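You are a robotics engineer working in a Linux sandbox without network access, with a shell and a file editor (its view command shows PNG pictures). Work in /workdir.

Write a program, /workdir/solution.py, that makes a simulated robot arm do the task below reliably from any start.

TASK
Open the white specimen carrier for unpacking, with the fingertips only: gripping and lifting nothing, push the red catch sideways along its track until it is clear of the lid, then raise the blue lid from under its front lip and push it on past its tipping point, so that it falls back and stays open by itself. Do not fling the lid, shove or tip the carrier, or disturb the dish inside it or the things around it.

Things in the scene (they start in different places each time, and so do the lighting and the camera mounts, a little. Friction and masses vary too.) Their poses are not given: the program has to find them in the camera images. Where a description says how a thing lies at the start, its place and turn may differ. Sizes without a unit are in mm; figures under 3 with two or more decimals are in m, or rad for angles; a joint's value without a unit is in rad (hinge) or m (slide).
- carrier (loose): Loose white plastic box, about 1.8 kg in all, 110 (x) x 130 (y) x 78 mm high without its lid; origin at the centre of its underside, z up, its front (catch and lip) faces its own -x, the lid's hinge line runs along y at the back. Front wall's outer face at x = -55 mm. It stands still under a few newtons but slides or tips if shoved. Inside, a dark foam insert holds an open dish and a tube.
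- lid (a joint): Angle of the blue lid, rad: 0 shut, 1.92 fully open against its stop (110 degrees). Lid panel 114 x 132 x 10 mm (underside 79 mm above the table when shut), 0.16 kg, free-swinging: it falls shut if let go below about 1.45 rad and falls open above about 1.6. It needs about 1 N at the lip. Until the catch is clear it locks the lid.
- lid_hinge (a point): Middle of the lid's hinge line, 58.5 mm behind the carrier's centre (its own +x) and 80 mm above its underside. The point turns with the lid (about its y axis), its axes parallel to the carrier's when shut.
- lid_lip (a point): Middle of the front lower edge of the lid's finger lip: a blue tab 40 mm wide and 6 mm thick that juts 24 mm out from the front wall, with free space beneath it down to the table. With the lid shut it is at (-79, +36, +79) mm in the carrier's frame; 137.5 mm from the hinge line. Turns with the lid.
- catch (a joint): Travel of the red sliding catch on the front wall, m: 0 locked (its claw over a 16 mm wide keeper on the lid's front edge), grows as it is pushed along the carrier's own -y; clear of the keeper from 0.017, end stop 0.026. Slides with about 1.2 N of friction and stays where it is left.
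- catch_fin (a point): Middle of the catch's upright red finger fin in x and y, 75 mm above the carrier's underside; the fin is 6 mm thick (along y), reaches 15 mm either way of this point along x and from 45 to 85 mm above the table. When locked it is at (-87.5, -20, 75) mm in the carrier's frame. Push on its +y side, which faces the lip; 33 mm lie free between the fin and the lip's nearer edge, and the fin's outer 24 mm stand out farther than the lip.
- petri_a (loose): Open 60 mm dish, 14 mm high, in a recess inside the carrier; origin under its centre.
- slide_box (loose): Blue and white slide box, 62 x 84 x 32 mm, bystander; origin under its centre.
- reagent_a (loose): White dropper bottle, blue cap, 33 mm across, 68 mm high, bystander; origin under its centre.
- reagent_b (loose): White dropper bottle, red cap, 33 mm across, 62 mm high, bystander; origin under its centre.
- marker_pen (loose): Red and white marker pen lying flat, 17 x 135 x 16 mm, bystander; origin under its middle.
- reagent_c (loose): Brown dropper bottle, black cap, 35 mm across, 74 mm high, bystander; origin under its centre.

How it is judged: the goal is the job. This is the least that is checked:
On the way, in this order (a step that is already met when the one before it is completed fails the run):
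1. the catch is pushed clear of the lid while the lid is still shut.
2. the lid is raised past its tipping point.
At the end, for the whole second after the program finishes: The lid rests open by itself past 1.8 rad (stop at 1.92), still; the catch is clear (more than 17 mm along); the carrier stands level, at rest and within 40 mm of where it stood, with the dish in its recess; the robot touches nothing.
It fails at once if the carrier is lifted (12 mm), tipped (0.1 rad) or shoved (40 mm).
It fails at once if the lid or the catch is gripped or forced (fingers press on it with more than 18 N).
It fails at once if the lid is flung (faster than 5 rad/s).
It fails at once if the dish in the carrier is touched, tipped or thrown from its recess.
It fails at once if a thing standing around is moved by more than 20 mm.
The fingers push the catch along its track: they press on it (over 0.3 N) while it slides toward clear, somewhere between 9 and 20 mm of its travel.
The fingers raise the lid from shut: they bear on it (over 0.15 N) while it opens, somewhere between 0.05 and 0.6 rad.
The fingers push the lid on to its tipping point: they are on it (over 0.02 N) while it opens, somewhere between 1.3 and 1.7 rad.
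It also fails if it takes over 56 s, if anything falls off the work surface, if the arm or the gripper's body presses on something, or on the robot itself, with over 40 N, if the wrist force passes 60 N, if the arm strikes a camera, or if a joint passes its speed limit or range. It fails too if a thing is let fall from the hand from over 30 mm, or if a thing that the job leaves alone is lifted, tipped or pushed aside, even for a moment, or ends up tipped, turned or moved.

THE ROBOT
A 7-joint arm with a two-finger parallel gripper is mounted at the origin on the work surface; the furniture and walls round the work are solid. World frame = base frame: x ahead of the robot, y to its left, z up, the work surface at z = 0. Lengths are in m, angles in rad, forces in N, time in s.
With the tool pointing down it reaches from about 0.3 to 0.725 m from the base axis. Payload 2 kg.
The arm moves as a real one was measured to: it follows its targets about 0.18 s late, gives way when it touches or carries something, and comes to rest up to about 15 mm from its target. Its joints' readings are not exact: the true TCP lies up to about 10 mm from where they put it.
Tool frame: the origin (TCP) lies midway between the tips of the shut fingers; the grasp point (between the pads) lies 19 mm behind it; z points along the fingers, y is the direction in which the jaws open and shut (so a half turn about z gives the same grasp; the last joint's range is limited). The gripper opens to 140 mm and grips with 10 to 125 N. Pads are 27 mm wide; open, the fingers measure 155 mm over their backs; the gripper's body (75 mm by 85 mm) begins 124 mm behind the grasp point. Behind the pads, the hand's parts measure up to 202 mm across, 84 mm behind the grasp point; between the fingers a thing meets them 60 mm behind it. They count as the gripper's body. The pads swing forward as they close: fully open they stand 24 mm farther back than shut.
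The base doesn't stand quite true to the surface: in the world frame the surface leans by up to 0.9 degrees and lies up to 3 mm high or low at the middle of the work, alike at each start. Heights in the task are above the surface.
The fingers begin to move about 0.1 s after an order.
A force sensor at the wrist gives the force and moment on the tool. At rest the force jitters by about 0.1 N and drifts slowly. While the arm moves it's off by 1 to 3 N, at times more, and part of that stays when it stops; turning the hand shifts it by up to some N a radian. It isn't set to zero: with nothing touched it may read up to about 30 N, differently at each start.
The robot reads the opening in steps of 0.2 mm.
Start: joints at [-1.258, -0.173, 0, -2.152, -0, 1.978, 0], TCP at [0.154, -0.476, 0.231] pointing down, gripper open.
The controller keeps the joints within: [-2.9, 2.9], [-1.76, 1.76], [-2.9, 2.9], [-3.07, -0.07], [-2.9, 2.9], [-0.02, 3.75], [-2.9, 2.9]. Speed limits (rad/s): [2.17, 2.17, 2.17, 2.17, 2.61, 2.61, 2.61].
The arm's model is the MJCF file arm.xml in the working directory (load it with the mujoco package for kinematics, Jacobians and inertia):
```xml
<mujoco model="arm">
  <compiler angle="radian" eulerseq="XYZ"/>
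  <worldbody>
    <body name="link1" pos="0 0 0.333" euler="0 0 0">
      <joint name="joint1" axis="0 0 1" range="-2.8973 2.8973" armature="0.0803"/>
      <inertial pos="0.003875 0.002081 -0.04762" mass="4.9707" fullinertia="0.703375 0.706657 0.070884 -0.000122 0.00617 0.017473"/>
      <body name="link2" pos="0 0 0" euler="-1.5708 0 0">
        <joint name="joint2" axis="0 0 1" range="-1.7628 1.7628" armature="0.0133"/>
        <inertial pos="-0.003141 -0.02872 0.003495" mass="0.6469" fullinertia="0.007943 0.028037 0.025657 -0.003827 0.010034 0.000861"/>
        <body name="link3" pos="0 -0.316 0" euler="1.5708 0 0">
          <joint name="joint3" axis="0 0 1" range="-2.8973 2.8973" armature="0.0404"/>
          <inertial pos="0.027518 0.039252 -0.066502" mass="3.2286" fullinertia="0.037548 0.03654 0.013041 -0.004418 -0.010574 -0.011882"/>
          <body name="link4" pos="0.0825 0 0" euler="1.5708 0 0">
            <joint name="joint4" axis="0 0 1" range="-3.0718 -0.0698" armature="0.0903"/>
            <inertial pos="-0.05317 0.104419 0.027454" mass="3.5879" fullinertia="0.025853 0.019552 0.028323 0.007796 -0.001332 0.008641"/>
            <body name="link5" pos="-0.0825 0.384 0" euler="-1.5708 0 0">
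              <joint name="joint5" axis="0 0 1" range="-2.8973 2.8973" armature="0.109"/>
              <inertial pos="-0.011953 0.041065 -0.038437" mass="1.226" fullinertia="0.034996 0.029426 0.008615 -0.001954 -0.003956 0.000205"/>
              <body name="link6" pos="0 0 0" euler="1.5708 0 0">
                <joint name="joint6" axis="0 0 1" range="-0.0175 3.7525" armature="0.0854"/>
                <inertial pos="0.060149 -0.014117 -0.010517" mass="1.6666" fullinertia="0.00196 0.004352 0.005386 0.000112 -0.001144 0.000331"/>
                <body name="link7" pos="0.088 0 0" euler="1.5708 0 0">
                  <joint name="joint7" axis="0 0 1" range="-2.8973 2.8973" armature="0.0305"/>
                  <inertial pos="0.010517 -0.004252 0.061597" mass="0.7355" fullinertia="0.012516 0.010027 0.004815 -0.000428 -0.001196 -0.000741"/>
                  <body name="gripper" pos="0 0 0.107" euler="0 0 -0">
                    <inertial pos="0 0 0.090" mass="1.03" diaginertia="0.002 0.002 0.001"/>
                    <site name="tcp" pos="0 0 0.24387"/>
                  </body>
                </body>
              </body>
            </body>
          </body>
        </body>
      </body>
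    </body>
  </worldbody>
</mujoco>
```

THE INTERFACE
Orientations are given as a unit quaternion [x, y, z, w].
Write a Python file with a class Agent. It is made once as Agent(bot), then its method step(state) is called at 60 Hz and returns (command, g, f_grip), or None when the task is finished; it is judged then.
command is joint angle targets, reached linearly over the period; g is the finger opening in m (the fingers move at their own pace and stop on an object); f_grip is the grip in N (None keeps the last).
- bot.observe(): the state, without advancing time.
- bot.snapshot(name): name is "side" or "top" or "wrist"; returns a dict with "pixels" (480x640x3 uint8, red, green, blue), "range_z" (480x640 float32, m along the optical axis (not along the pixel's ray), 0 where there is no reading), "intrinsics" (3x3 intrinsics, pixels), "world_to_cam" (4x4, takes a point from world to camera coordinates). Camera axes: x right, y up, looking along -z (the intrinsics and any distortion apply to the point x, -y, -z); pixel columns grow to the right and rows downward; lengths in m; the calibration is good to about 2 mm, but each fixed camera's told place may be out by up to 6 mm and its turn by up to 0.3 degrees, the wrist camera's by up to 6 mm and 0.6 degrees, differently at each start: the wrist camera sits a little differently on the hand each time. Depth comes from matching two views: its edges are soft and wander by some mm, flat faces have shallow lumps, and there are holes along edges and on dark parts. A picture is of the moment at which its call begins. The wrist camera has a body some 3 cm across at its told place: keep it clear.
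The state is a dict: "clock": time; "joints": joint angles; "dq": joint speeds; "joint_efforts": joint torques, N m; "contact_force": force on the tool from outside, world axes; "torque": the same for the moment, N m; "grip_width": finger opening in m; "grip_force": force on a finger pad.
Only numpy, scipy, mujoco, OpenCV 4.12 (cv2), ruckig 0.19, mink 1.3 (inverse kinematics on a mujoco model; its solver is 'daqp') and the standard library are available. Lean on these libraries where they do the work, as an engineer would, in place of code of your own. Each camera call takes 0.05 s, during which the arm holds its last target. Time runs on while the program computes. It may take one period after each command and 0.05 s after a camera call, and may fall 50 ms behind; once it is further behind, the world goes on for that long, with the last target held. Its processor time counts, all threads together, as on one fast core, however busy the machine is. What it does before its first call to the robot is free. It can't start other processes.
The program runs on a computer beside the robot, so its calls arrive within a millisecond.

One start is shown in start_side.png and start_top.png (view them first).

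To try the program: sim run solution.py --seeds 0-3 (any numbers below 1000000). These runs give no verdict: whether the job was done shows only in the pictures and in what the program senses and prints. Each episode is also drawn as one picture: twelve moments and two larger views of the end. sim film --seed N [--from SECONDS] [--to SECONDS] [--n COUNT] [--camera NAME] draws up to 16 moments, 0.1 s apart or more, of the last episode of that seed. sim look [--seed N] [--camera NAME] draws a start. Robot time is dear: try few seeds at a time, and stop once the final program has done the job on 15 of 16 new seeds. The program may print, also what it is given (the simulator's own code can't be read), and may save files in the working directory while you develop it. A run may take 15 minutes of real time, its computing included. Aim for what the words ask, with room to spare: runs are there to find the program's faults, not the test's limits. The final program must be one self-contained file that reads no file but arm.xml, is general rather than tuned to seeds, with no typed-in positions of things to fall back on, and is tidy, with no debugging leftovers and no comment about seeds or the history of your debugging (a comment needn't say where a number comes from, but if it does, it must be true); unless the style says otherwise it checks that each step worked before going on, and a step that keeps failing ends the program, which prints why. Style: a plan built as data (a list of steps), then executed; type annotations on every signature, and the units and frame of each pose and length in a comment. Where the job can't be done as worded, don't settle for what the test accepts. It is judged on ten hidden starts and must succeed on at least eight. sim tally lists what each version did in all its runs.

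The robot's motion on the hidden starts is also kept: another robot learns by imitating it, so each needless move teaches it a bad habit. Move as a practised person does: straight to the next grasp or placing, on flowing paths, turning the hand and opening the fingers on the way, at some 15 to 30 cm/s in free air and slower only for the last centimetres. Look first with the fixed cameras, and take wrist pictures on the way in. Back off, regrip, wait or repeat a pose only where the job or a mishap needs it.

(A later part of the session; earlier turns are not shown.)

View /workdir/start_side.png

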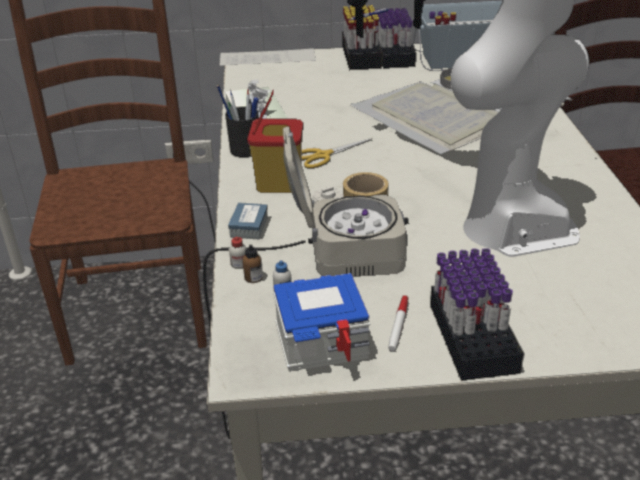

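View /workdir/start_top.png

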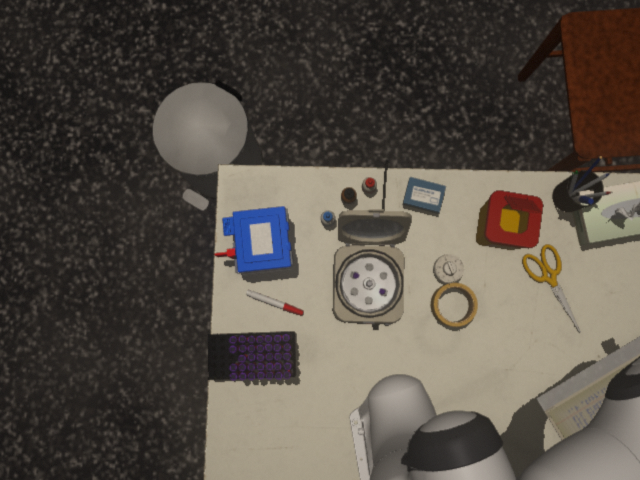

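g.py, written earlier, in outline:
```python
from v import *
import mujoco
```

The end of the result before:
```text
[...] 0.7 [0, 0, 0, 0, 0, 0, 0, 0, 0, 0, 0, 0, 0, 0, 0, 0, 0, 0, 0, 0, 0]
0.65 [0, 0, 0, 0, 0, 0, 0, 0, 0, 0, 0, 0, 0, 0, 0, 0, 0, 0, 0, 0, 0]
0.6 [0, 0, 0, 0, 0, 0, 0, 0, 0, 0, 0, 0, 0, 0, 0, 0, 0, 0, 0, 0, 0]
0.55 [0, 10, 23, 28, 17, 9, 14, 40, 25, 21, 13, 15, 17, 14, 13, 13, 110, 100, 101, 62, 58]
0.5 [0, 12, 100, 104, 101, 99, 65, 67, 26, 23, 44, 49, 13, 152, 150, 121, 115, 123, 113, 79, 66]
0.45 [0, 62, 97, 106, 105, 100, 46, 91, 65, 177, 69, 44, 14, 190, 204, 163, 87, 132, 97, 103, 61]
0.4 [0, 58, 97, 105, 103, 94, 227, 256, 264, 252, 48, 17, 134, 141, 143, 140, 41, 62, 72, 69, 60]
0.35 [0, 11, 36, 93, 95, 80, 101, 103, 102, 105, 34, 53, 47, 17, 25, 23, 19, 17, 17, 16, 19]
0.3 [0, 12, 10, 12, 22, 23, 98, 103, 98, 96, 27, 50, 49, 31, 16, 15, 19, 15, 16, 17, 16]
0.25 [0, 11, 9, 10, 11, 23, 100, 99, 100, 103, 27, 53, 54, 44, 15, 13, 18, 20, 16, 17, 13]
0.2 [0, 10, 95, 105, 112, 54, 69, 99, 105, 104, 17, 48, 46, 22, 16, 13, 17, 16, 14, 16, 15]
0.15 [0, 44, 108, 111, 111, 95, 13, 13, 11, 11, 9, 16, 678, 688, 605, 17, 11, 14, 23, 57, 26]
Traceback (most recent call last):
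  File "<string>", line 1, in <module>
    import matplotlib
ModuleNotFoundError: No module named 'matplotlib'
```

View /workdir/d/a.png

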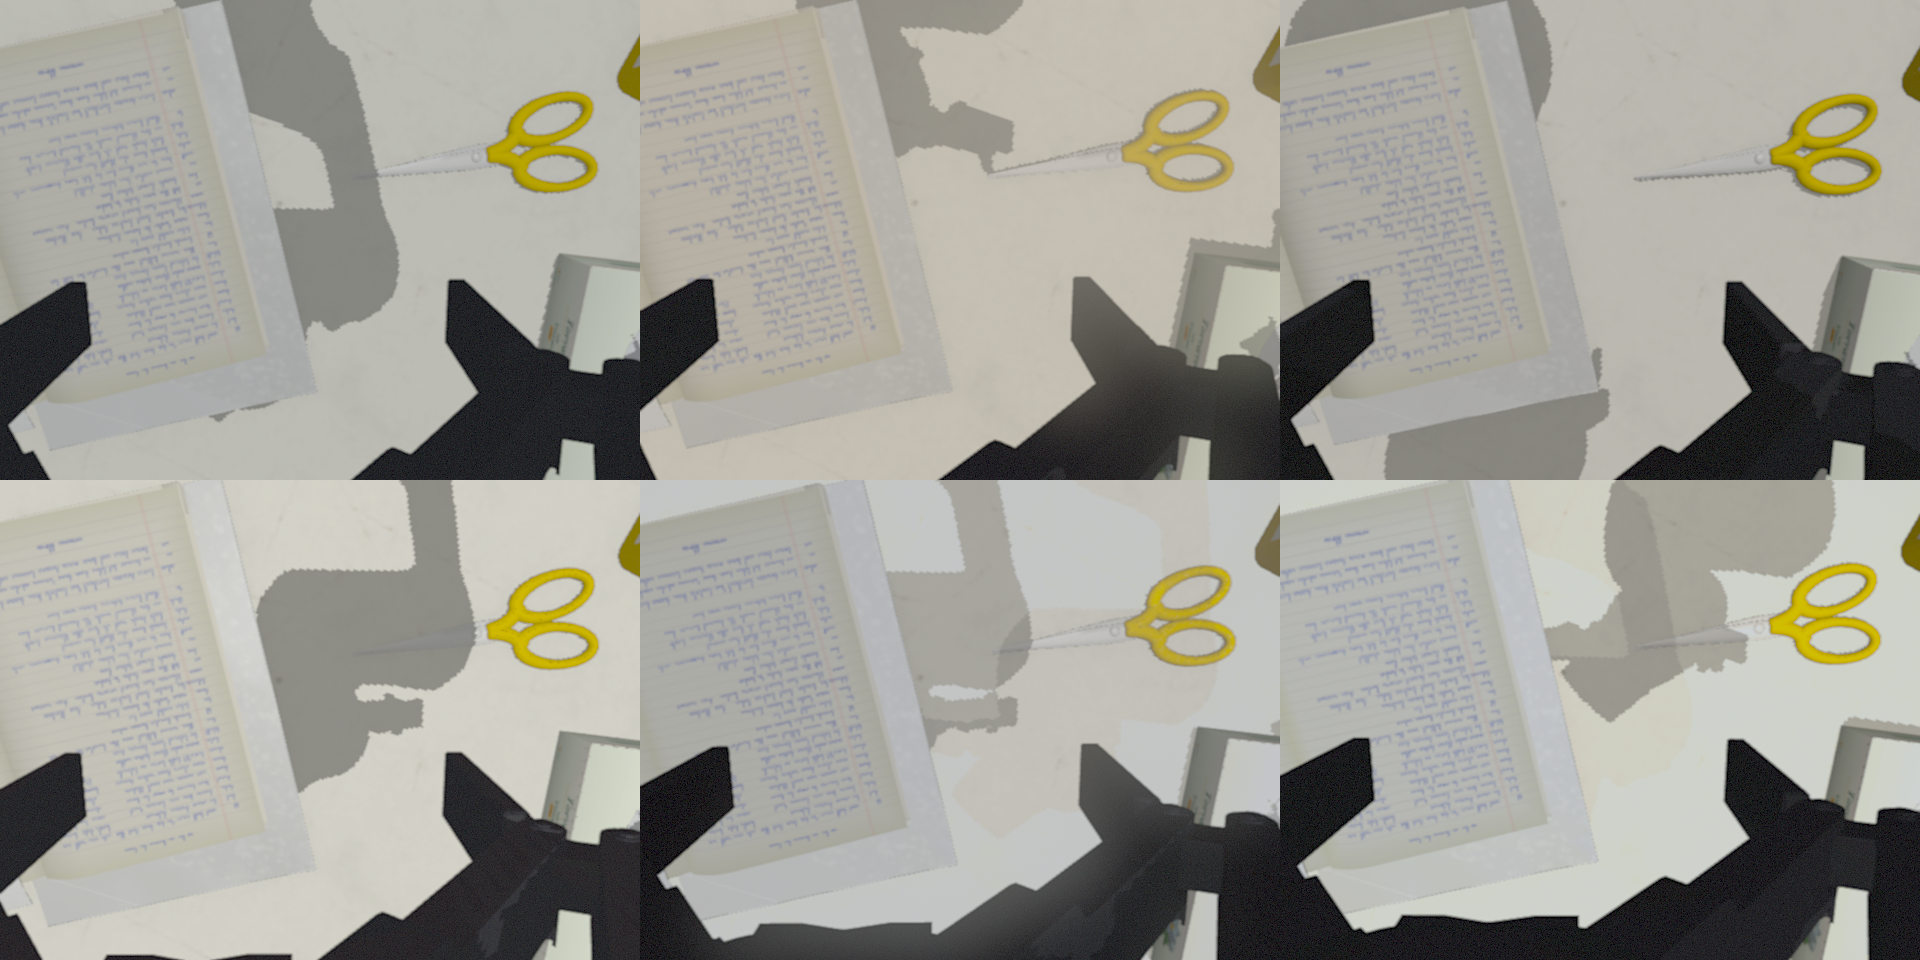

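```bash
cd /workdir; cat > ik.py <<'E'
import numpy as np,mujoco,mink,time
from scipy.spatial.transform import Rotation as R
np.set_printoptions(precision=2,suppress=True,linewidth=150)
m=mujoco.MjModel.from_xml_path('arm.xml');c=mink.Configuration(m)
ft=mink.FrameTask('tcp','site',1.,.3,lm_damping=1e-2);pt=mink.PostureTask(m,2e-3);q0=np.array([.7,.3,0,-1.8,0,2,-1]);pt.set_target(q0)
lim=[mink.ConfigurationLimit(m)]
for cx,cy,yaw in[(.45,.28,-70),(.45,.29,-95),(.48,.33,-85),(.48,.33,-102),(.40,.24,-40),(.48,.33,-40)]:
  for phi,psi in[(45,0),(50,0),(55,0),(60,0),(55,10),(55,20)]:
    Rc=R.from_euler('z',yaw,degrees=True);Rt=Rc*R.from_euler('y',90+phi,degrees=True)*R.from_euler('x',-psi,degrees=True)
    p=np.array([cx,cy,0])+Rc.apply([-.078,.036,.04])
    ft.set_target(mink.SE3.from_rotation_and_translation(mink.SO3.from_matrix(Rt.as_matrix()),p));c.update(q0);t=time.time()
    for i in range(100):c.integrate_inplace(mink.solve_ik(c,[ft,pt],1,'daqp',1e-3,limits=lim),1)
    print(cx,cy,yaw,phi,psi,c.q,round(1e3*np.linalg.norm(ft.compute_error(c)[:3]),1),round(time.time()-t,3))
E
python ik.py
```

```text
0.45 0.28 -70 45 0 [ 1.04  0.76 -0.05 -1.47 -0.57  1.67 -0.69] 0.0 0.007
0.45 0.28 -70 50 0 [ 1.01  0.68 -0.04 -1.56 -0.54  1.76 -0.71] 0.0 0.006
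0.45 0.28 -70 55 0 [ 0.97  0.61 -0.03 -1.65 -0.5   1.85 -0.74] 0.0 0.006
0.45 0.28 -70 60 0 [ 0.93  0.55 -0.03 -1.73 -0.46  1.94 -0.78] 0.0 0.006
0.45 0.28 -70 55 10 [ 1.02  0.49 -0.05 -1.88 -0.65  2.04 -0.6 ] 0.0 0.006
0.45 0.28 -70 55 20 [ 1.06  0.39 -0.07 -2.07 -0.86  2.19 -0.42] 0.0 0.006
0.45 0.29 -95 45 0 [ 0.97  1.31 -0.27 -0.48 -0.22  1.16 -0.7 ] 3.8 0.006
0.45 0.29 -95 50 0 [ 0.91  1.08 -0.1  -0.85 -0.32  1.35 -0.62] 0.1 0.006
0.45 0.29 -95 55 0 [ 0.89  0.92 -0.08 -1.09 -0.29  1.52 -0.6 ] 0.0 0.006
0.45 0.29 -95 60 0 [ 0.87  0.8  -0.08 -1.27 -0.27  1.65 -0.6 ] 0.0 0.006
0.45 0.29 -95 55 10 [ 0.97  0.77 -0.1  -1.39 -0.42  1.72 -0.5 ] 0.0 0.006
0.45 0.29 -95 55 20 [ 1.04  0.66 -0.12 -1.61 -0.56  1.88 -0.38] 0.0 0.006
0.48 0.33 -85 45 0 [ 1.08  1.34 -0.45 -0.47 -0.12  1.25 -0.84] 10.9 0.006
0.48 0.33 -85 50 0 [ 0.99  1.29 -0.21 -0.48 -0.28  1.27 -0.8 ] 2.5 0.006
0.48 0.33 -85 55 0 [ 0.94  1.06 -0.08 -0.86 -0.35  1.47 -0.73] 0.1 0.006
0.48 0.33 -85 60 0 [ 0.91  0.91 -0.06 -1.08 -0.32  1.62 -0.72] 0.0 0.006
0.48 0.33 -85 55 10 [ 1.    0.83 -0.09 -1.28 -0.47  1.74 -0.61] 0.0 0.006
0.48 0.33 -85 55 20 [ 1.07  0.7  -0.11 -1.55 -0.62  1.93 -0.47] 0.0 0.006
0.48 0.33 -102 45 0 [ 0.9   1.5  -0.44 -0.14  0.03  1.01 -0.67] 69.4 0.006
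0.48 0.33 -102 50 0 [ 1.    1.17 -0.4  -0.72 -0.02  1.33 -0.65] 38.9 0.006
0.48 0.33 -102 55 0 [ 0.9   1.27 -0.31 -0.47 -0.05  1.27 -0.64] 13.4 0.006
0.48 0.33 -102 60 0 [ 0.84  1.25 -0.16 -0.48 -0.14  1.3  -0.62] 3.1 0.006
0.48 0.33 -102 55 10 [ 0.93  1.15 -0.13 -0.71 -0.33  1.41 -0.55] 0.2 0.006
0.48 0.33 -102 55 20 [ 1.02  0.93 -0.14 -1.15 -0.46  1.66 -0.43] 0.0 0.006
0.4 0.24 -40 45 0 [ 1.1   0.27  0.06 -2.29 -0.9   2.07 -0.63] 0.0 0.006
0.4 0.24 -40 50 0 [ 1.05  0.22  0.06 -2.33 -0.86  2.15 -0.7 ] 0.0 0.006
0.4 0.24 -40 55 0 [ 1.    0.17  0.06 -2.36 -0.8   2.22 -0.79] 0.0 0.006
0.4 0.24 -40 60 0 [ 0.94  0.13  0.06 -2.39 -0.74  2.3  -0.88] 0.0 0.006
0.4 0.24 -40 55 10 [ 0.96  0.06  0.07 -2.53 -1.04  2.39 -0.61] 0.0 0.006
0.4 0.24 -40 55 20 [ 0.85 -0.01  0.15 -2.67 -1.36  2.51 -0.35] 0.0 0.006
0.48 0.33 -40 45 0 [ 1.1   0.53  0.   -1.88 -0.86  2.   -0.79] 0.0 0.006
0.48 0.33 -40 50 0 [ 1.06  0.49  0.01 -1.91 -0.81  2.07 -0.85] 0.0 0.006
0.48 0.33 -40 55 0 [ 1.01  0.45  0.01 -1.94 -0.75  2.14 -0.93] 0.0 0.006
0.48 0.33 -40 60 0 [ 0.96  0.41  0.02 -1.97 -0.67  2.2  -1.01] 0.0 0.006
0.48 0.33 -40 55 10 [ 1.02  0.33 -0.02 -2.15 -0.95  2.35 -0.76] 0.0 0.006
0.48 0.33 -40 55 20 [ 1.01  0.25 -0.05 -2.31 -1.25  2.51 -0.51] 0.0 0.006
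```

```bash
cd /workdir; cat > probe.py <<'E'
# dry run in the air: logs tracking and wrist pictures
import numpy as np,mujoco,mink,pickle,cv2
from scipy.spatial.transform import Rotation as R, Slerp
from scipy.interpolate import CubicSpline
def cloud(s):
    K=s['intrinsics'];z=s['range_z'];v,u=np.mgrid[:480,:640]
    p=np.stack([(u-K[0,2])/K[0,0]*z,-(v-K[1,2])/K[1,1]*z,-z],-1)
    T=np.linalg.inv(s['world_to_cam']);return p@T[:3,:3].T+T[:3,3]
class Agent:
    def __init__(s,bot):
        s.m=m=mujoco.MjModel.from_xml_path('arm.xml');s.c=mink.Configuration(m)
        s.ft=mink.FrameTask('tcp','site',1.,.3,lm_damping=1e-2);s.pt=mink.PostureTask(m,np.array([0,0,.02,0,0,0,0]));s.pt.set_target(np.zeros(7))
        s.lim=[mink.ConfigurationLimit(m)];s.bot=bot;s.log=[];s.pics=[];s.g=s.run()
    def snap(s,n):
        st=s.bot.observe();p=s.bot.snapshot(n);s.pics.append((n,st,p));return p
    def step(s,st):
        s.st=st;q=next(s.g,None)
        if q is None:
            pickle.dump((s.log,s.pics),open(f'd/probe{int(s.cc[0]*1e4)}.pk','wb'));return None
        s.log.append((st,q));return q,0.,20.
    def go(s,pts,T,R0,R1):
        pts=np.array(pts);u=np.r_[0,np.cumsum(np.linalg.norm(np.diff(pts,axis=0),axis=1)+1e-9)];sp=CubicSpline(u/u[-1],pts,bc_type='natural');sl=Slerp([0,1],R.concatenate([R0,R1]))
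        for t in np.linspace(0,1,int(T*60)):
            a=t*t*(3-2*t)
            s.ft.set_target(mink.SE3.from_rotation_and_translation(mink.SO3.from_matrix(sl(min(a,1)).as_matrix()),sp(a)))
            for i in range(2):s.c.integrate_inplace(mink.solve_ik(s.c,[s.ft,s.pt],1,'daqp',1e-4,limits=s.lim),1)
            yield s.c.q.copy()
    def run(s):
        s.snap('wrist');t=s.snap('top');P=cloud(t);h=cv2.cvtColor(t['pixels'],cv2.COLOR_RGB2HSV)
        b=(h[...,0]>100)&(h[...,0]<120)&(h[...,1]>190)&(P[...,2]>.075)&(P[...,2]<.11);c=np.median(P[b],0);c[2]=0;s.cc=c
        r=((h[...,0]<8)|(h[...,0]>172))&(h[...,1]>150)&(np.linalg.norm(P[...,:2]-c[:2],axis=-1)<.085)&(P[...,2]>.05)
        f=np.median(P[r],0)-c;yaw=np.arctan2(f[1],f[0])-np.arctan2(-20,-66);Rc=R.from_euler('z',yaw);print(c,Rc.as_rotvec())
        W=lambda *p:c+Rc.apply(np.array(p)/1e3)
        s.c.update(s.st['joints']);T=s.c.get_transform_frame_to_world('tcp','site').as_matrix();R0=R.from_matrix(T[:3,:3]);R1=Rc*R.from_euler('y',145,degrees=True)
        yield from s.go([T[:3,3],[.3,-.22,.32],[.37,.1,.34],W(-110,0,190)],4.5,R0,R1)
        s.snap('wrist');last=(-110,0,190)
        for p,T in[((-91,0,125),1),((-91,-34,125),1),((-82,36,120),1),((-60,36,200),1.2),((60,36,280),1.8)]:
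            yield from s.go([W(*last),W(*p)],T,R1,R1);last=p
            for i in range(45):yield s.c.q.copy()
            s.snap('wrist');s.snap('side')
E
sim run probe.py --seeds 0-1; ls d pics
```

```text
seed 0: ran (16.2 s)
  peaks (forces smoothed over 0.04 s; joint_speed as a share of its limit): {'wrist_N': 0.82, 'joint_speed': 0.46}
  printed:
    [0.43967129 0.27860498 0.        ] [-0.         -0.         -1.56831038]
seed 1: ran (16.2 s)
  peaks (forces smoothed over 0.04 s; joint_speed as a share of its limit): {'wrist_N': 37.32, 'joint_speed': 1.07}
  printed:
    [0.45325054 0.30907349 0.        ] [-0.         -0.         -1.02172405]
seed 0 drawn, picture: /workdir/pics/film_8_0.png
seed 1 drawn, picture: /workdir/pics/film_8_1.png
2 run
d:
a.png
b.png
c.png
cap11552.pk
cap19744.pk
cap23200.pk
cap72704.pk
cap77600.pk
cap88544.pk
probe4396.pk
probe4532.pk

pics:
film_8_0.png
film_8_1.png
```

View /workdir/pics/film_8_1.png

```bash
cd /workdir; cat > a.py <<'E'
from g import *
np.set_printoptions(precision=1,suppress=True,linewidth=190)
ims=[]
for k in(4396,4532):
    log,pics=pickle.load(open(f'd/probe{k}.pk','rb'))
    for i in range(0,len(log),15):
        st,q=log[i];qd=log[max(0,i-11)][1]
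        print(round(st['clock'],2),fk(q)[:3,3]*1e3,(fk(st['joints'])-fk(qd))[:3,3]*1e3,(st['joints']-qd)*1e3,st['contact_force']-log[0][0]['contact_force'],round(abs(st['dq']).max(),2))
    w=[p['pixels'] for n,_,p in pics if n=='wrist'];ims.append(np.hstack([w[1],w[2],w[4]]))
cv2.imwrite('d/a.png',np.vstack(ims)[...,::-1])
E
python a.py
```

View /workdir/d/a.png

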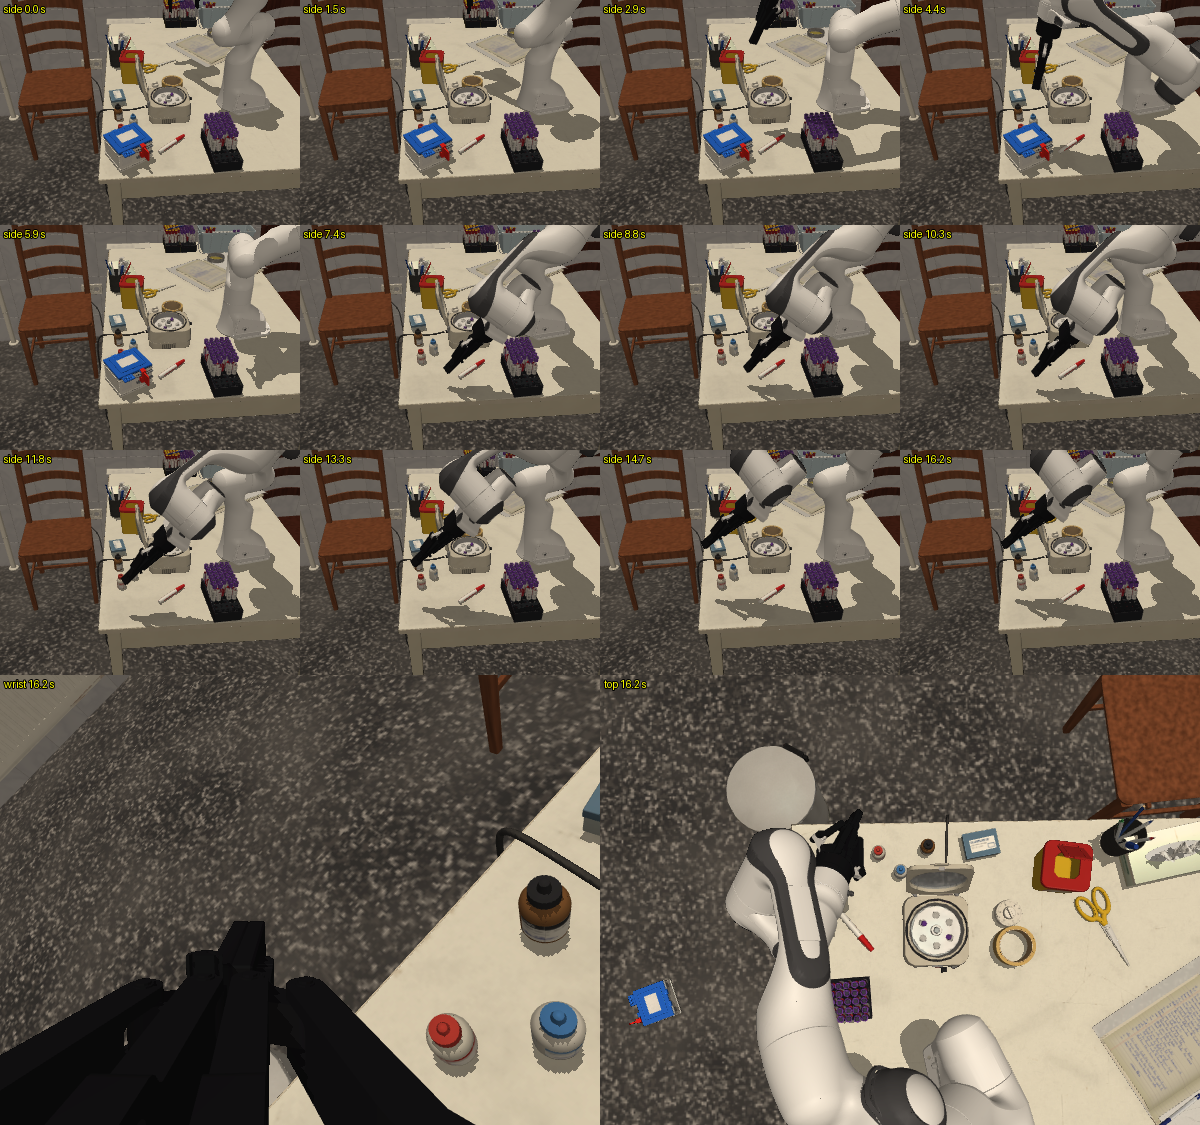

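```text
0.0 [ 154.  -476.2  232.1] [0. 0. 0.] [-0. -0.  0. -0.  0. -0. -0.] [0. 0. 0.] 0.0
0.35 [ 158.7 -469.3  234.8] [-0.2 -0.5 -0.2] [-1.   1.2 -0.   0.7  0.6  0.6  0.2] [-0.3  0.3 -0.3] 0.01
0.6 [ 172.1 -449.8  242.5] [ 3.  -6.3 -2.4] [-6.8 20.   0.9 14.4 12.7  8.   4.6] [-1.1 -0.6 -0.5] 0.17
0.85 [ 192.9 -419.   254.5] [ 7.7 -9.3 -0.6] [-8.7 35.2  4.9 34.6 18.2  1.3 12.2] [-0.3 -1.4 -0. ] 0.32
1.1 [ 219.3 -378.2  269.9] [10.1 -8.5  0.7] [-11.1  38.4   9.1  40.1  19.7  -1.9  19.4] [-0.3 -0.5 -0.4] 0.47
1.35 [ 249.2 -328.2  287.6] [11.7 -6.3  1.1] [-14.7  38.3  12.9  39.5  22.   -1.6  22.8] [-0.9  0.6 -1.7] 0.62
1.6 [ 279.4 -269.4  306.4] [12.5 -3.2  0.8] [-19.4  35.7  16.2  35.4  25.1   1.3  20.8] [-0.2  0.5  0.5] 0.77
1.85 [ 306.5 -201.6  324.6] [10.4  1.3 -3.6] [-25.   23.8  18.5  14.1  28.   13.5  13.9] [ 0.5 -0.7 -0.5] 0.89
2.1 [ 327.9 -125.9  340. ] [ 6.5  4.3 -7.6] [-30.6   8.2  19.9  -8.6  29.6  25.6   3.7] [-0.  -0.5  0.9] 0.98
2.35 [344.6 -45.9 349.3] [ 0.9  5.6 -6.2] [-34.6 -22.1  20.5 -29.8  30.7  32.9  -5.3] [-0.4 -0.  -0.2] 1.0
2.6 [358.5  34.1 349.3] [-3.1  4.8 -5.7] [-35.4 -42.2  20.9 -45.8  29.8  39.9  -0.3] [-1.1 -1.5  0.2] 0.91
2.85 [371.8 109.7 337.8] [-5.   4.4 -7.1] [-31.8 -46.4  21.2 -55.6  28.3  46.   28.1] [-0.  -1.3  1.2] 0.76
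3.1 [385.8 177.8 315.2] [-6.6  3.6 -7.2] [-28.  -48.4  21.6 -62.1  26.2  49.   41.4] [0.3 1.  1. ] 0.61
3.35 [399.8 237.7 286.5] [-9.   1.4 -6.2] [-25.7 -49.4  21.7 -66.4  24.4  44.9  46.7] [-1.  -1.8  0.5] 0.63
3.6 [412.7 289.1 256.5] [-12.   -1.8  -4.3] [-23.4 -49.2  21.6 -68.7  23.   34.2  49.7] [-1.3 -0.2 -1. ] 0.61
3.85 [423.8 331.1 229.3] [-13.1  -3.7  -3.2] [-21.4 -49.1  20.9 -71.7  21.8  29.4  51. ] [ 0.5 -0.7  0.4] 0.55
4.1 [432.3 362.6 207.9] [-12.8  -4.4  -3. ] [-19.8 -48.9  19.9 -74.7  21.1  29.2  50.7] [-0.1 -1.1  0.1] 0.47
4.35 [437.7 382.3 194.4] [-10.7  -3.   -3.8] [-18.6 -47.1  18.4 -75.5  20.7  34.6  48.9] [-0.3 -1.2 -0.6] 0.38
4.6 [439.4 388.6 190. ] [-7.7 -0.3 -5.2] [-17.4 -41.2  16.5 -69.4  20.5  40.4  45.2] [-0.  -0.2 -0.1] 0.23
4.9 [439.4 385.5 179.5] [-5.4  1.8 -5.1] [-16.1 -28.5  14.4 -48.2  20.2  33.3  36.4] [-0.5 -1.2  0.3] 0.01
5.15 [439.4 378.9 156.7] [-4.3  4.5  3.1] [-10.6  -5.5  10.6   8.1  18.7  -5.   24.4] [-1.4 -1.1  0.3] 0.14
5.4 [439.4 372.3 134.2] [-1.9  7.6  3.3] [ -3.   13.9   3.1  38.6  18.2 -18.2   7.5] [-0.9 -0.1 -0.6] 0.26
5.65 [439.4 369.6 125. ] [-1.1  7.1  1.5] [ -1.8  19.5   0.1  42.3  19.2 -19.6  -5.4] [-0.7 -0.9  0.3] 0.16
5.9 [439.4 369.6 125. ] [-1.3  6.2 -0.5] [ -2.4  20.1  -0.3  37.8  19.6 -16.5  -8.5] [-0.4 -0.9  0.3] 0.01
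6.15 [439.4 369.6 125. ] [-1.1  6.3 -0.6] [ -2.4  20.1  -0.3  37.7  19.6 -15.9  -8.5] [-0.2 -0.9  0.3] 0.0
6.4 [439.4 369.6 125. ] [-1.1  6.3 -0.6] [ -2.4  20.1  -0.3  37.7  19.6 -15.8  -8.5] [-0.3 -0.8  0.3] 0.0
6.75 [434.  369.6 125. ] [-0.7  6.3 -0.6] [ -2.9  21.1  -0.3  39.3  19.4 -16.2  -9.1] [-0.2 -0.7  0.6] 0.01
7.0 [422.  369.6 125. ] [ 4.7  5.3 -1.7] [ -9.   32.6  -0.4  54.3  15.1 -18.8 -19.8] [-0.1 -0.7  0.3] 0.12
7.25 [410.3 369.5 125. ] [ 7.3  5.6 -1. ] [ -8.4  37.6  -0.4  61.8   8.1 -21.9 -24.2] [-0.4 -0.6 -0.3] 0.17
7.5 [405.4 369.5 125. ] [7.8 5.4 0.3] [ -6.   35.5  -0.4  59.3   2.1 -22.4 -23.7] [-0.5 -0.8  0.4] 0.12
7.75 [405.4 369.5 125. ] [7.1 4.1 0.7] [ -5.5  29.2  -0.3  49.5   0.6 -19.3 -22.1] [-0.3 -0.8  0.2] 0.03
8.0 [405.4 369.5 125. ] [6.7 3.6 0.3] [ -5.5  27.6  -0.3  45.8   0.6 -17.7 -21.5] [-0.2 -0.8  0.3] 0.01
8.25 [405.4 369.5 125. ] [6.6 3.6 0.2] [ -5.5  27.5  -0.3  45.4   0.6 -17.4 -21.4] [-0.2 -0.8  0.4] 0.0
8.6 [416.7 368.1 124.2] [5.8 3.7 0.3] [ -4.5  25.8  -0.3  43.    1.1 -16.7 -20.1] [-0.3 -0.7  0.2] 0.0
8.85 [441.3 365.  122.4] [-4.5  2.   0.9] [ 2.9 -3.2 -0.8 -0.1 11.1 -4.   1.6] [-1.3 -0.3 -0.3] 0.11
9.1 [465.5 361.9 120.7] [-9.9 -2.6  2.5] [  1.  -35.9  -1.3 -47.1  18.1  13.4  27.4] [-1.  -1.2  0.4] 0.23
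9.35 [475.5 360.7 120. ] [-8.3 -1.7 -0.1] [ -1.9 -40.7  -1.3 -60.1  19.7  29.6  32.1] [ 0.4 -1.   0.1] 0.22
9.6 [475.5 360.7 120. ] [-5.3  0.9 -3.1] [ -3.5 -29.3  -1.4 -47.7  20.5  33.5  30.3] [-0.3 -0.8  0.6] 0.05
9.85 [475.5 360.7 120. ] [-4.5  1.8 -2.4] [ -3.5 -26.7  -1.4 -41.3  20.5  31.   29. ] [-0.2 -1.   0.5] 0.01
10.1 [475.5 360.7 120. ] [-4.4  1.9 -2.1] [ -3.5 -26.7  -1.4 -40.3  20.5  30.3  28.7] [-0.4 -1.1  0.4] 0.0
10.45 [475.5 358.2 129.2] [-4.5  1.9 -2.3] [ -3.4 -25.4  -1.4 -38.8  20.6  29.3  28.6] [-0.6 -0.7 -0.1] 0.03
10.7 [475.5 352.2 150.8] [-3.5  4.4 -7.6] [ -1.   -5.6  -1.4 -20.5  19.1  26.3  30.7] [ 0.3 -1.   0.2] 0.11
10.95 [475.5 345.4 175.7] [-2.5  6.1 -8.7] [ 0.2  2.7 -1.4 -9.5 18.4 22.9 31.7] [ 0.3 -1.3 -0.1] 0.15
11.2 [475.5 340.1 194.8] [-2.2  6.2 -6.5] [-0.6 -1.4 -1.4 -9.7 19.7 21.5 31.2] [-1.  -0.3 -0. ] 0.13
11.45 [475.5 338.7 200. ] [-2.5  6.2 -5.9] [ -0.7  -4.9  -1.4 -13.3  20.8  22.7  31.4] [-0.4 -1.2  0.1] 0.05
11.7 [475.5 338.7 200. ] [-2.8  6.  -5.6] [ -0.7  -6.   -1.4 -14.3  21.1  22.5  30.7] [-0.4 -0.9  0.2] 0.0
11.95 [475.5 338.7 200. ] [-2.8  6.  -5.6] [ -0.7  -6.   -1.4 -14.3  21.1  22.3  30.6] [-0.1 -0.9  0.2] 0.0
12.3 [475.5 338.4 200.2] [-2.8  6.  -5.6] [ -0.7  -6.   -1.4 -14.3  21.1  22.3  30.6] [-0.4 -0.7  0.1] 0.0
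12.55 [475.5 329.6 206. ] [-2.2  6.7 -6.2] [-0.2 -1.1 -1.4 -8.3 20.3 20.5 30.5] [-0.5 -0.4  0.2] 0.01
12.8 [475.6 311.5 218.1] [ 2.  11.9 -6.6] [ 0.7 26.5 -1.4 35.1 19.9  6.1 28.3] [-0.7 -0.2  0. ] 0.12
13.05 [475.6 287.9 233.9] [ 5.3 14.3 -4.6] [-0.3 42.1 -1.6 64.2 20.8 -6.7 25.2] [-0.2 -1.   0.3] 0.25
13.3 [475.7 262.9 250.5] [ 5.3 13.8 -2.4] [ -0.3  45.3  -1.9  72.   21.5 -16.5  24.4] [ 0.4 -0.8 -0.4] 0.29
13.55 [475.8 240.4 265.6] [ 4.2 12.6 -1. ] [  0.   43.7  -2.   70.6  22.1 -22.   24.7] [-0.6 -0.3  0.3] 0.27
13.8 [475.8 224.3 276.2] [ 2.8 11.3 -0.3] [  0.3  39.8  -2.   64.7  22.7 -23.8  25.2] [-0.9 -1.9  0.9] 0.2
14.05 [475.8 218.7 280. ] [ 1.1 10.1 -0.1] [  0.7  34.5  -2.   56.7  23.4 -23.8  25.6] [-0.6 -0.7  0.4] 0.11
14.3 [475.8 218.7 280. ] [-0.3  9.  -0.3] [  0.8  28.3  -2.1  47.3  23.6 -21.3  25.4] [-0.4 -0.7  0.4] 0.03
14.55 [475.8 218.7 280. ] [-0.6  8.6 -1.5] [  0.8  28.1  -2.1  43.6  23.4 -19.   25.4] [-0.4 -0.8  0.3] 0.0
0.0 [ 154.  -476.2  232.1] [0. 0. 0.] [-0. -0.  0. -0.  0. -0. -0.] [0. 0. 0.] 0.0
0.35 [ 158.7 -469.2  234.8] [-0.3 -0.5 -0.2] [-0.6  1.2 -0.   0.7 -0.6  0.5 -2.2] [-0.   0.1 -0.2] 0.0
0.6 [ 171.9 -449.5  242.6] [-4.3 -9.1 -2.2] [ -6.4  21.   -0.1  16.  -12.8   7.3 -16.6] [-0.4 -0.2 -0.5] 0.27
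0.85 [ 192.5 -418.5  254.7] [ -3.  -14.1  -0.5] [ -6.9  37.3   1.5  36.9 -17.    0.6 -22.1] [-0.6 -0.8 -0.6] 0.49
1.1 [ 218.9 -377.4  270.2] [ -1.6 -15.1   1. ] [ -8.1  43.3   3.8  45.2 -17.4  -4.3 -27.2] [-1.3 -0.3 -0.3] 0.7
1.35 [ 248.8 -327.   288.1] [ -0.5 -15.8   2. ] [-10.7  49.6   6.2  51.1 -17.8  -7.6 -32.9] [-0.3 -0.4  0.4] 0.92
1.6 [ 279.4 -267.8  306.9] [  0.7 -16.3   3. ] [-14.7  57.8   9.4  57.2 -18.1 -10.7 -39.2] [-1.1  1.4 -1.5] 1.17
1.85 [ 307.6 -199.7  325. ] [  1.9 -16.6   4.1] [-21.5  67.   14.1  62.8 -18.  -14.2 -47.2] [0.4 0.1 2.6] 1.5
2.1 [ 330.7 -123.8  340.2] [  3.3 -10.7   5.2] [-36.5  74.2  21.6  68.2   2.  -30.7 -68.2] [-0.3 -0.1 -0.2] 1.75
2.35 [348.6 -43.4 349.1] [ 0.8 -6.9  4.8] [ -61.1   67.9   31.6   64.    26.8  -41.9 -212.8] [-0.3  0.4  1. ] 1.71
2.6 [361.7  36.7 348.9] [-1.9 -3.2  2.8] [-109.2   35.    50.7   39.2   88.8  -26.9 -462.4] [-1.1  0.2  0.6] 2.19
2.85 [371.2 113.4 337.4] [-4.4 28.4  6.5] [129.7  60.4 -89.6  21.9 -31.8  -4.8 -72.2] [ 0.9 -1.1 -0. ] 2.01
3.1 [386.3 167.5 326.2] [-41.1  69.3   7.7] [ 383.2  319.   -44.8   -9.6 -151.3  145.7   95.9] [-2.7  2.2 -1.8] 1.57
3.35 [398.6 192.8 318.6] [-26.6  32.9   4.7] [146.2  42.1  -9.1 -30.3 -30.8  31.4  14.4] [-3.   0.7 -0.9] 1.53
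3.6 [404.9 208.5 303.4] [  2.  -10.5  -5. ] [  4.4   7.6  14.5 -24.   -5.4  20.5   4.7] [ 0.9 -0.8 -1.2] 0.54
3.85 [411.3 219.5 280.4] [-0.1 -8.7  1. ] [ -1.    7.6  -0.5 -14.3 -10.6   8.8   4.1] [-0.6  0.9 -0.6] 0.21
4.1 [419.7 229.3 253. ] [-0.9 -3.6  6. ] [-22.7   7.6 -13.4  25.4 -17.2 -19.    4. ] [-1.   0.9  0.1] 0.27
4.35 [428.  238.1 230.8] [ 0.5 -3.3  5.5] [-42.7   7.6 -15.3  47.  -20.4 -36.    4.1] [0.2 0.  0.4] 0.28
4.6 [432.5 242.3 222.5] [-1.3 -3.1  4.6] [-37.3   7.6 -15.9  42.4 -25.6 -36.2   4.1] [ 0.  -0.  -0.1] 0.18
4.9 [437.8 242.3 206.8] [-2.4 -2.6  3.3] [-24.2   7.6 -12.7  27.1 -21.7 -27.1   4.1] [-0.9  0.4  0.7] 0.11
5.15 [446.7 241.4 174.9] [ 0.4 -1.3  5.2] [-39.1   7.6 -18.6  41.7 -23.1 -35.2   4. ] [-0.4 -0.   0.7] 0.38
5.4 [409.5 339.8  83.6] [ 1.  -1.   6.7] [-20.2  32.4 -12.9  65.5 -77.2   5.1 -49.3] [  0.6 -33.1 -43.7] 2.58
5.65 [410.  338.1  76.4] [-141.2  321.9  639.3] [-2578.8 -2080.1  1626.1    16.8  -906.4 -1716.1   286.4] [-3.3 27.9  5.4] 2.58
5.9 [410.  338.1  76.4] [-256.6 -168.1 1085.6] [-2072.1 -1733.2  1068.    102.2  -383.  -1063.6   138.9] [-17.7  -7.8  15.1] 2.62
6.15 [410.  338.1  76.4] [ 179.8 -512.1  631.5] [-1645.4 -1208.1   524.3   -11.1   -72.7  -471.3    67.8] [11.  -5.1 -2.5] 2.18
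6.4 [410.  338.1  76.4] [ 168.7 -478.2  170.4] [-1181.3  -679.3    66.4   -78.1   -17.5  -118.5    17.7] [-0.3 -3.7 -4.8] 1.89
6.75 [405.9 335.5  76.1] [ 124.9 -198.2    9.3] [-527.1  -84.8   49.8    2.4  -15.4  -45.7   14.7] [ 5.7  2.4 -1.6] 1.92
7.0 [396.9 330.   75.4] [ 28.7 -29.2  -7.2] [-86.9  63.3  32.8  35.6 -27.5  16.4  44.4] [-4.7  4.7 -1.2] 1.33
7.25 [388.  324.6  74.6] [-3.2 20.1 -1.5] [ 22.8  58.8  24.   44.3 -21.8  16.4  51.8] [-2.   1.5 -0.7] 0.16
7.5 [384.3 322.3  74.3] [12.  -0.5  4.8] [ -9.6  35.5   4.7  29.3 -21.8  15.2  40.2] [-0.2 -0.2  0.6] 0.12
7.75 [384.3 322.3  74.3] [11.3 -2.3  4.3] [-16.4  26.3   7.7  25.  -20.5  14.6  37.7] [-0.5  0.3 -0.1] 0.01
8.0 [384.3 322.3  74.3] [10.7 -2.1  4. ] [-15.   26.3   7.7  24.1 -20.1  14.   37.7] [-0.5  0.7 -0. ] 0.0
8.25 [384.3 322.3  74.3] [10.7 -2.   3.9] [-14.9  26.3   7.7  24.  -20.1  14.   37.7] [-0.4  0.5 -0.2] 0.0
8.6 [393.4 326.5  74.5] [10.1 -1.9  3.8] [-12.2  25.4   6.2  21.9 -20.1  12.6  38.5] [-0.7  0.9 -0.4] 0.02
8.85 [413.3 335.5  74.8] [ 1.2 -6.   1.6] [ 22.    8.5 -13.7 -13.1 -20.1  -0.1  46.6] [-0.9 -0.  -0.4] 0.18
9.1 [432.9 344.2  74.9] [-4.  -8.1  1.9] [ 29.6 -18.8 -19.6 -36.5 -20.1  -8.7  43. ] [-0.8  0.1 -0.5] 0.3
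9.35 [441.  347.8  74.8] [-3.5 -8.4  4.3] [ 24.6 -31.3 -19.3 -40.2 -20.1  -9.6  37. ] [-0.6  0.2 -0.1] 0.19
9.6 [441.  347.8  74.8] [-1.6 -7.4  3.3] [ 17.1 -24.4 -13.6 -32.9 -20.1  -9.6  36.1] [-0.5  0.8 -0.1] 0.03
9.85 [441.  347.8  74.8] [-2.  -5.9  2.5] [ 16.8 -21.  -10.8 -30.2 -20.1  -9.6  36.1] [-0.8  0.6 -0.1] 0.0
10.1 [441.  347.8  74.8] [-2.  -5.8  2.5] [ 16.8 -20.9 -10.8 -30.  -20.1  -9.6  36.1] [-0.8  0.6 -0.3] 0.0
10.45 [442.9 345.5  82.5] [-2.1 -5.6  1.9] [ 15.2 -20.1  -8.7 -29.1 -20.1  -9.6  36.8] [-0.7  0.7 -0.1] 0.0
10.7 [447.5 340.2 100.6] [ 0.6 -5.3 -4.2] [ -8.8  -3.6  12.4 -14.8 -20.1  -9.6  41.1] [-0.9  0.4 -0.2] 0.19
10.95 [452.9 334.  121.3] [ 8.5 -3.  -4.1] [-22.   20.   17.3   7.5 -20.1  -9.2  44. ] [-0.1  1.2  0.3] 0.31
11.2 [457.2 329.3 137.3] [12.1  2.   0.6] [-26.8  30.   20.3  26.7 -20.1  -1.8  46. ] [-0.7  1.   0.3] 0.29
11.45 [458.4 328.  141.7] [12.2  2.6  2.6] [-26.4  28.6  19.6  27.8 -20.1  -0.4  45.5] [-0.4  0.2 -0.3] 0.13
11.7 [458.4 328.  141.7] [11.3  1.1  3. ] [-20.9  26.4  14.6  22.8 -20.1  -0.4  44. ] [-0.7  0.5 -0.6] 0.01
11.95 [458.4 328.  141.7] [10.5  0.8  2.4] [-19.4  26.4  14.5  20.9 -20.1  -0.4  44. ] [-0.7  0.5 -0.3] 0.0
12.3 [458.5 327.8 141.9] [10.5  0.7  2.4] [-19.4  26.4  14.4  20.9 -20.1  -0.4  44. ] [-0.5  0.7 -0.3] 0.0
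12.55 [463.2 320.8 147.3] [10.6  0.6  2.5] [-19.   26.8  13.8  20.8 -20.1  -0.4  44.2] [-0.5  0.9 -0. ] 0.06
12.8 [472.8 306.1 158.6] [11.2  0.8  2.7] [-21.   30.8  15.8  22.8 -20.1  -0.4  46.8] [-0.6  0.6 -0.3] 0.18
13.05 [485.2 287.1 173.4] [12.3  0.   3.6] [-24.1  34.5  17.2  24.4 -20.1  -0.4  48.7] [-1.1  1.1 -0. ] 0.25
13.3 [498.3 266.7 189.3] [12.4 -0.8  4.8] [-26.   33.9  18.1  23.8 -20.1  -0.4  49.3] [-0.   1.4 -0.1] 0.27
13.55 [509.9 248.3 203.7] [11.9 -1.7  5.6] [-26.5  32.4  18.2  22.  -20.1  -0.4  49.3] [-0.8  0.8  0.3] 0.25
13.8 [518.1 235.1 214. ] [11.2 -2.6  6.1] [-26.   31.3  17.8  19.9 -20.1  -0.4  49.1] [-0.3 -0.2 -0.5] 0.18
14.05 [521.  230.5 217.6] [10.5 -3.1  6.4] [-24.9  30.7  17.   18.2 -20.1  -0.4  48.4] [-0.3  0.1  0.1] 0.09
14.3 [521.  230.5 217.6] [10.2 -3.4  6.6] [-23.1  30.4  15.2  17.  -20.1  -0.4  46.5] [-0.5  0.6 -0.3] 0.01
14.55 [521.  230.5 217.6] [ 9.5 -2.6  6.2] [-20.8  30.4  15.2  16.1 -20.1  -0.4  46.5] [-0.7  0.7 -0.5] 0.0
```

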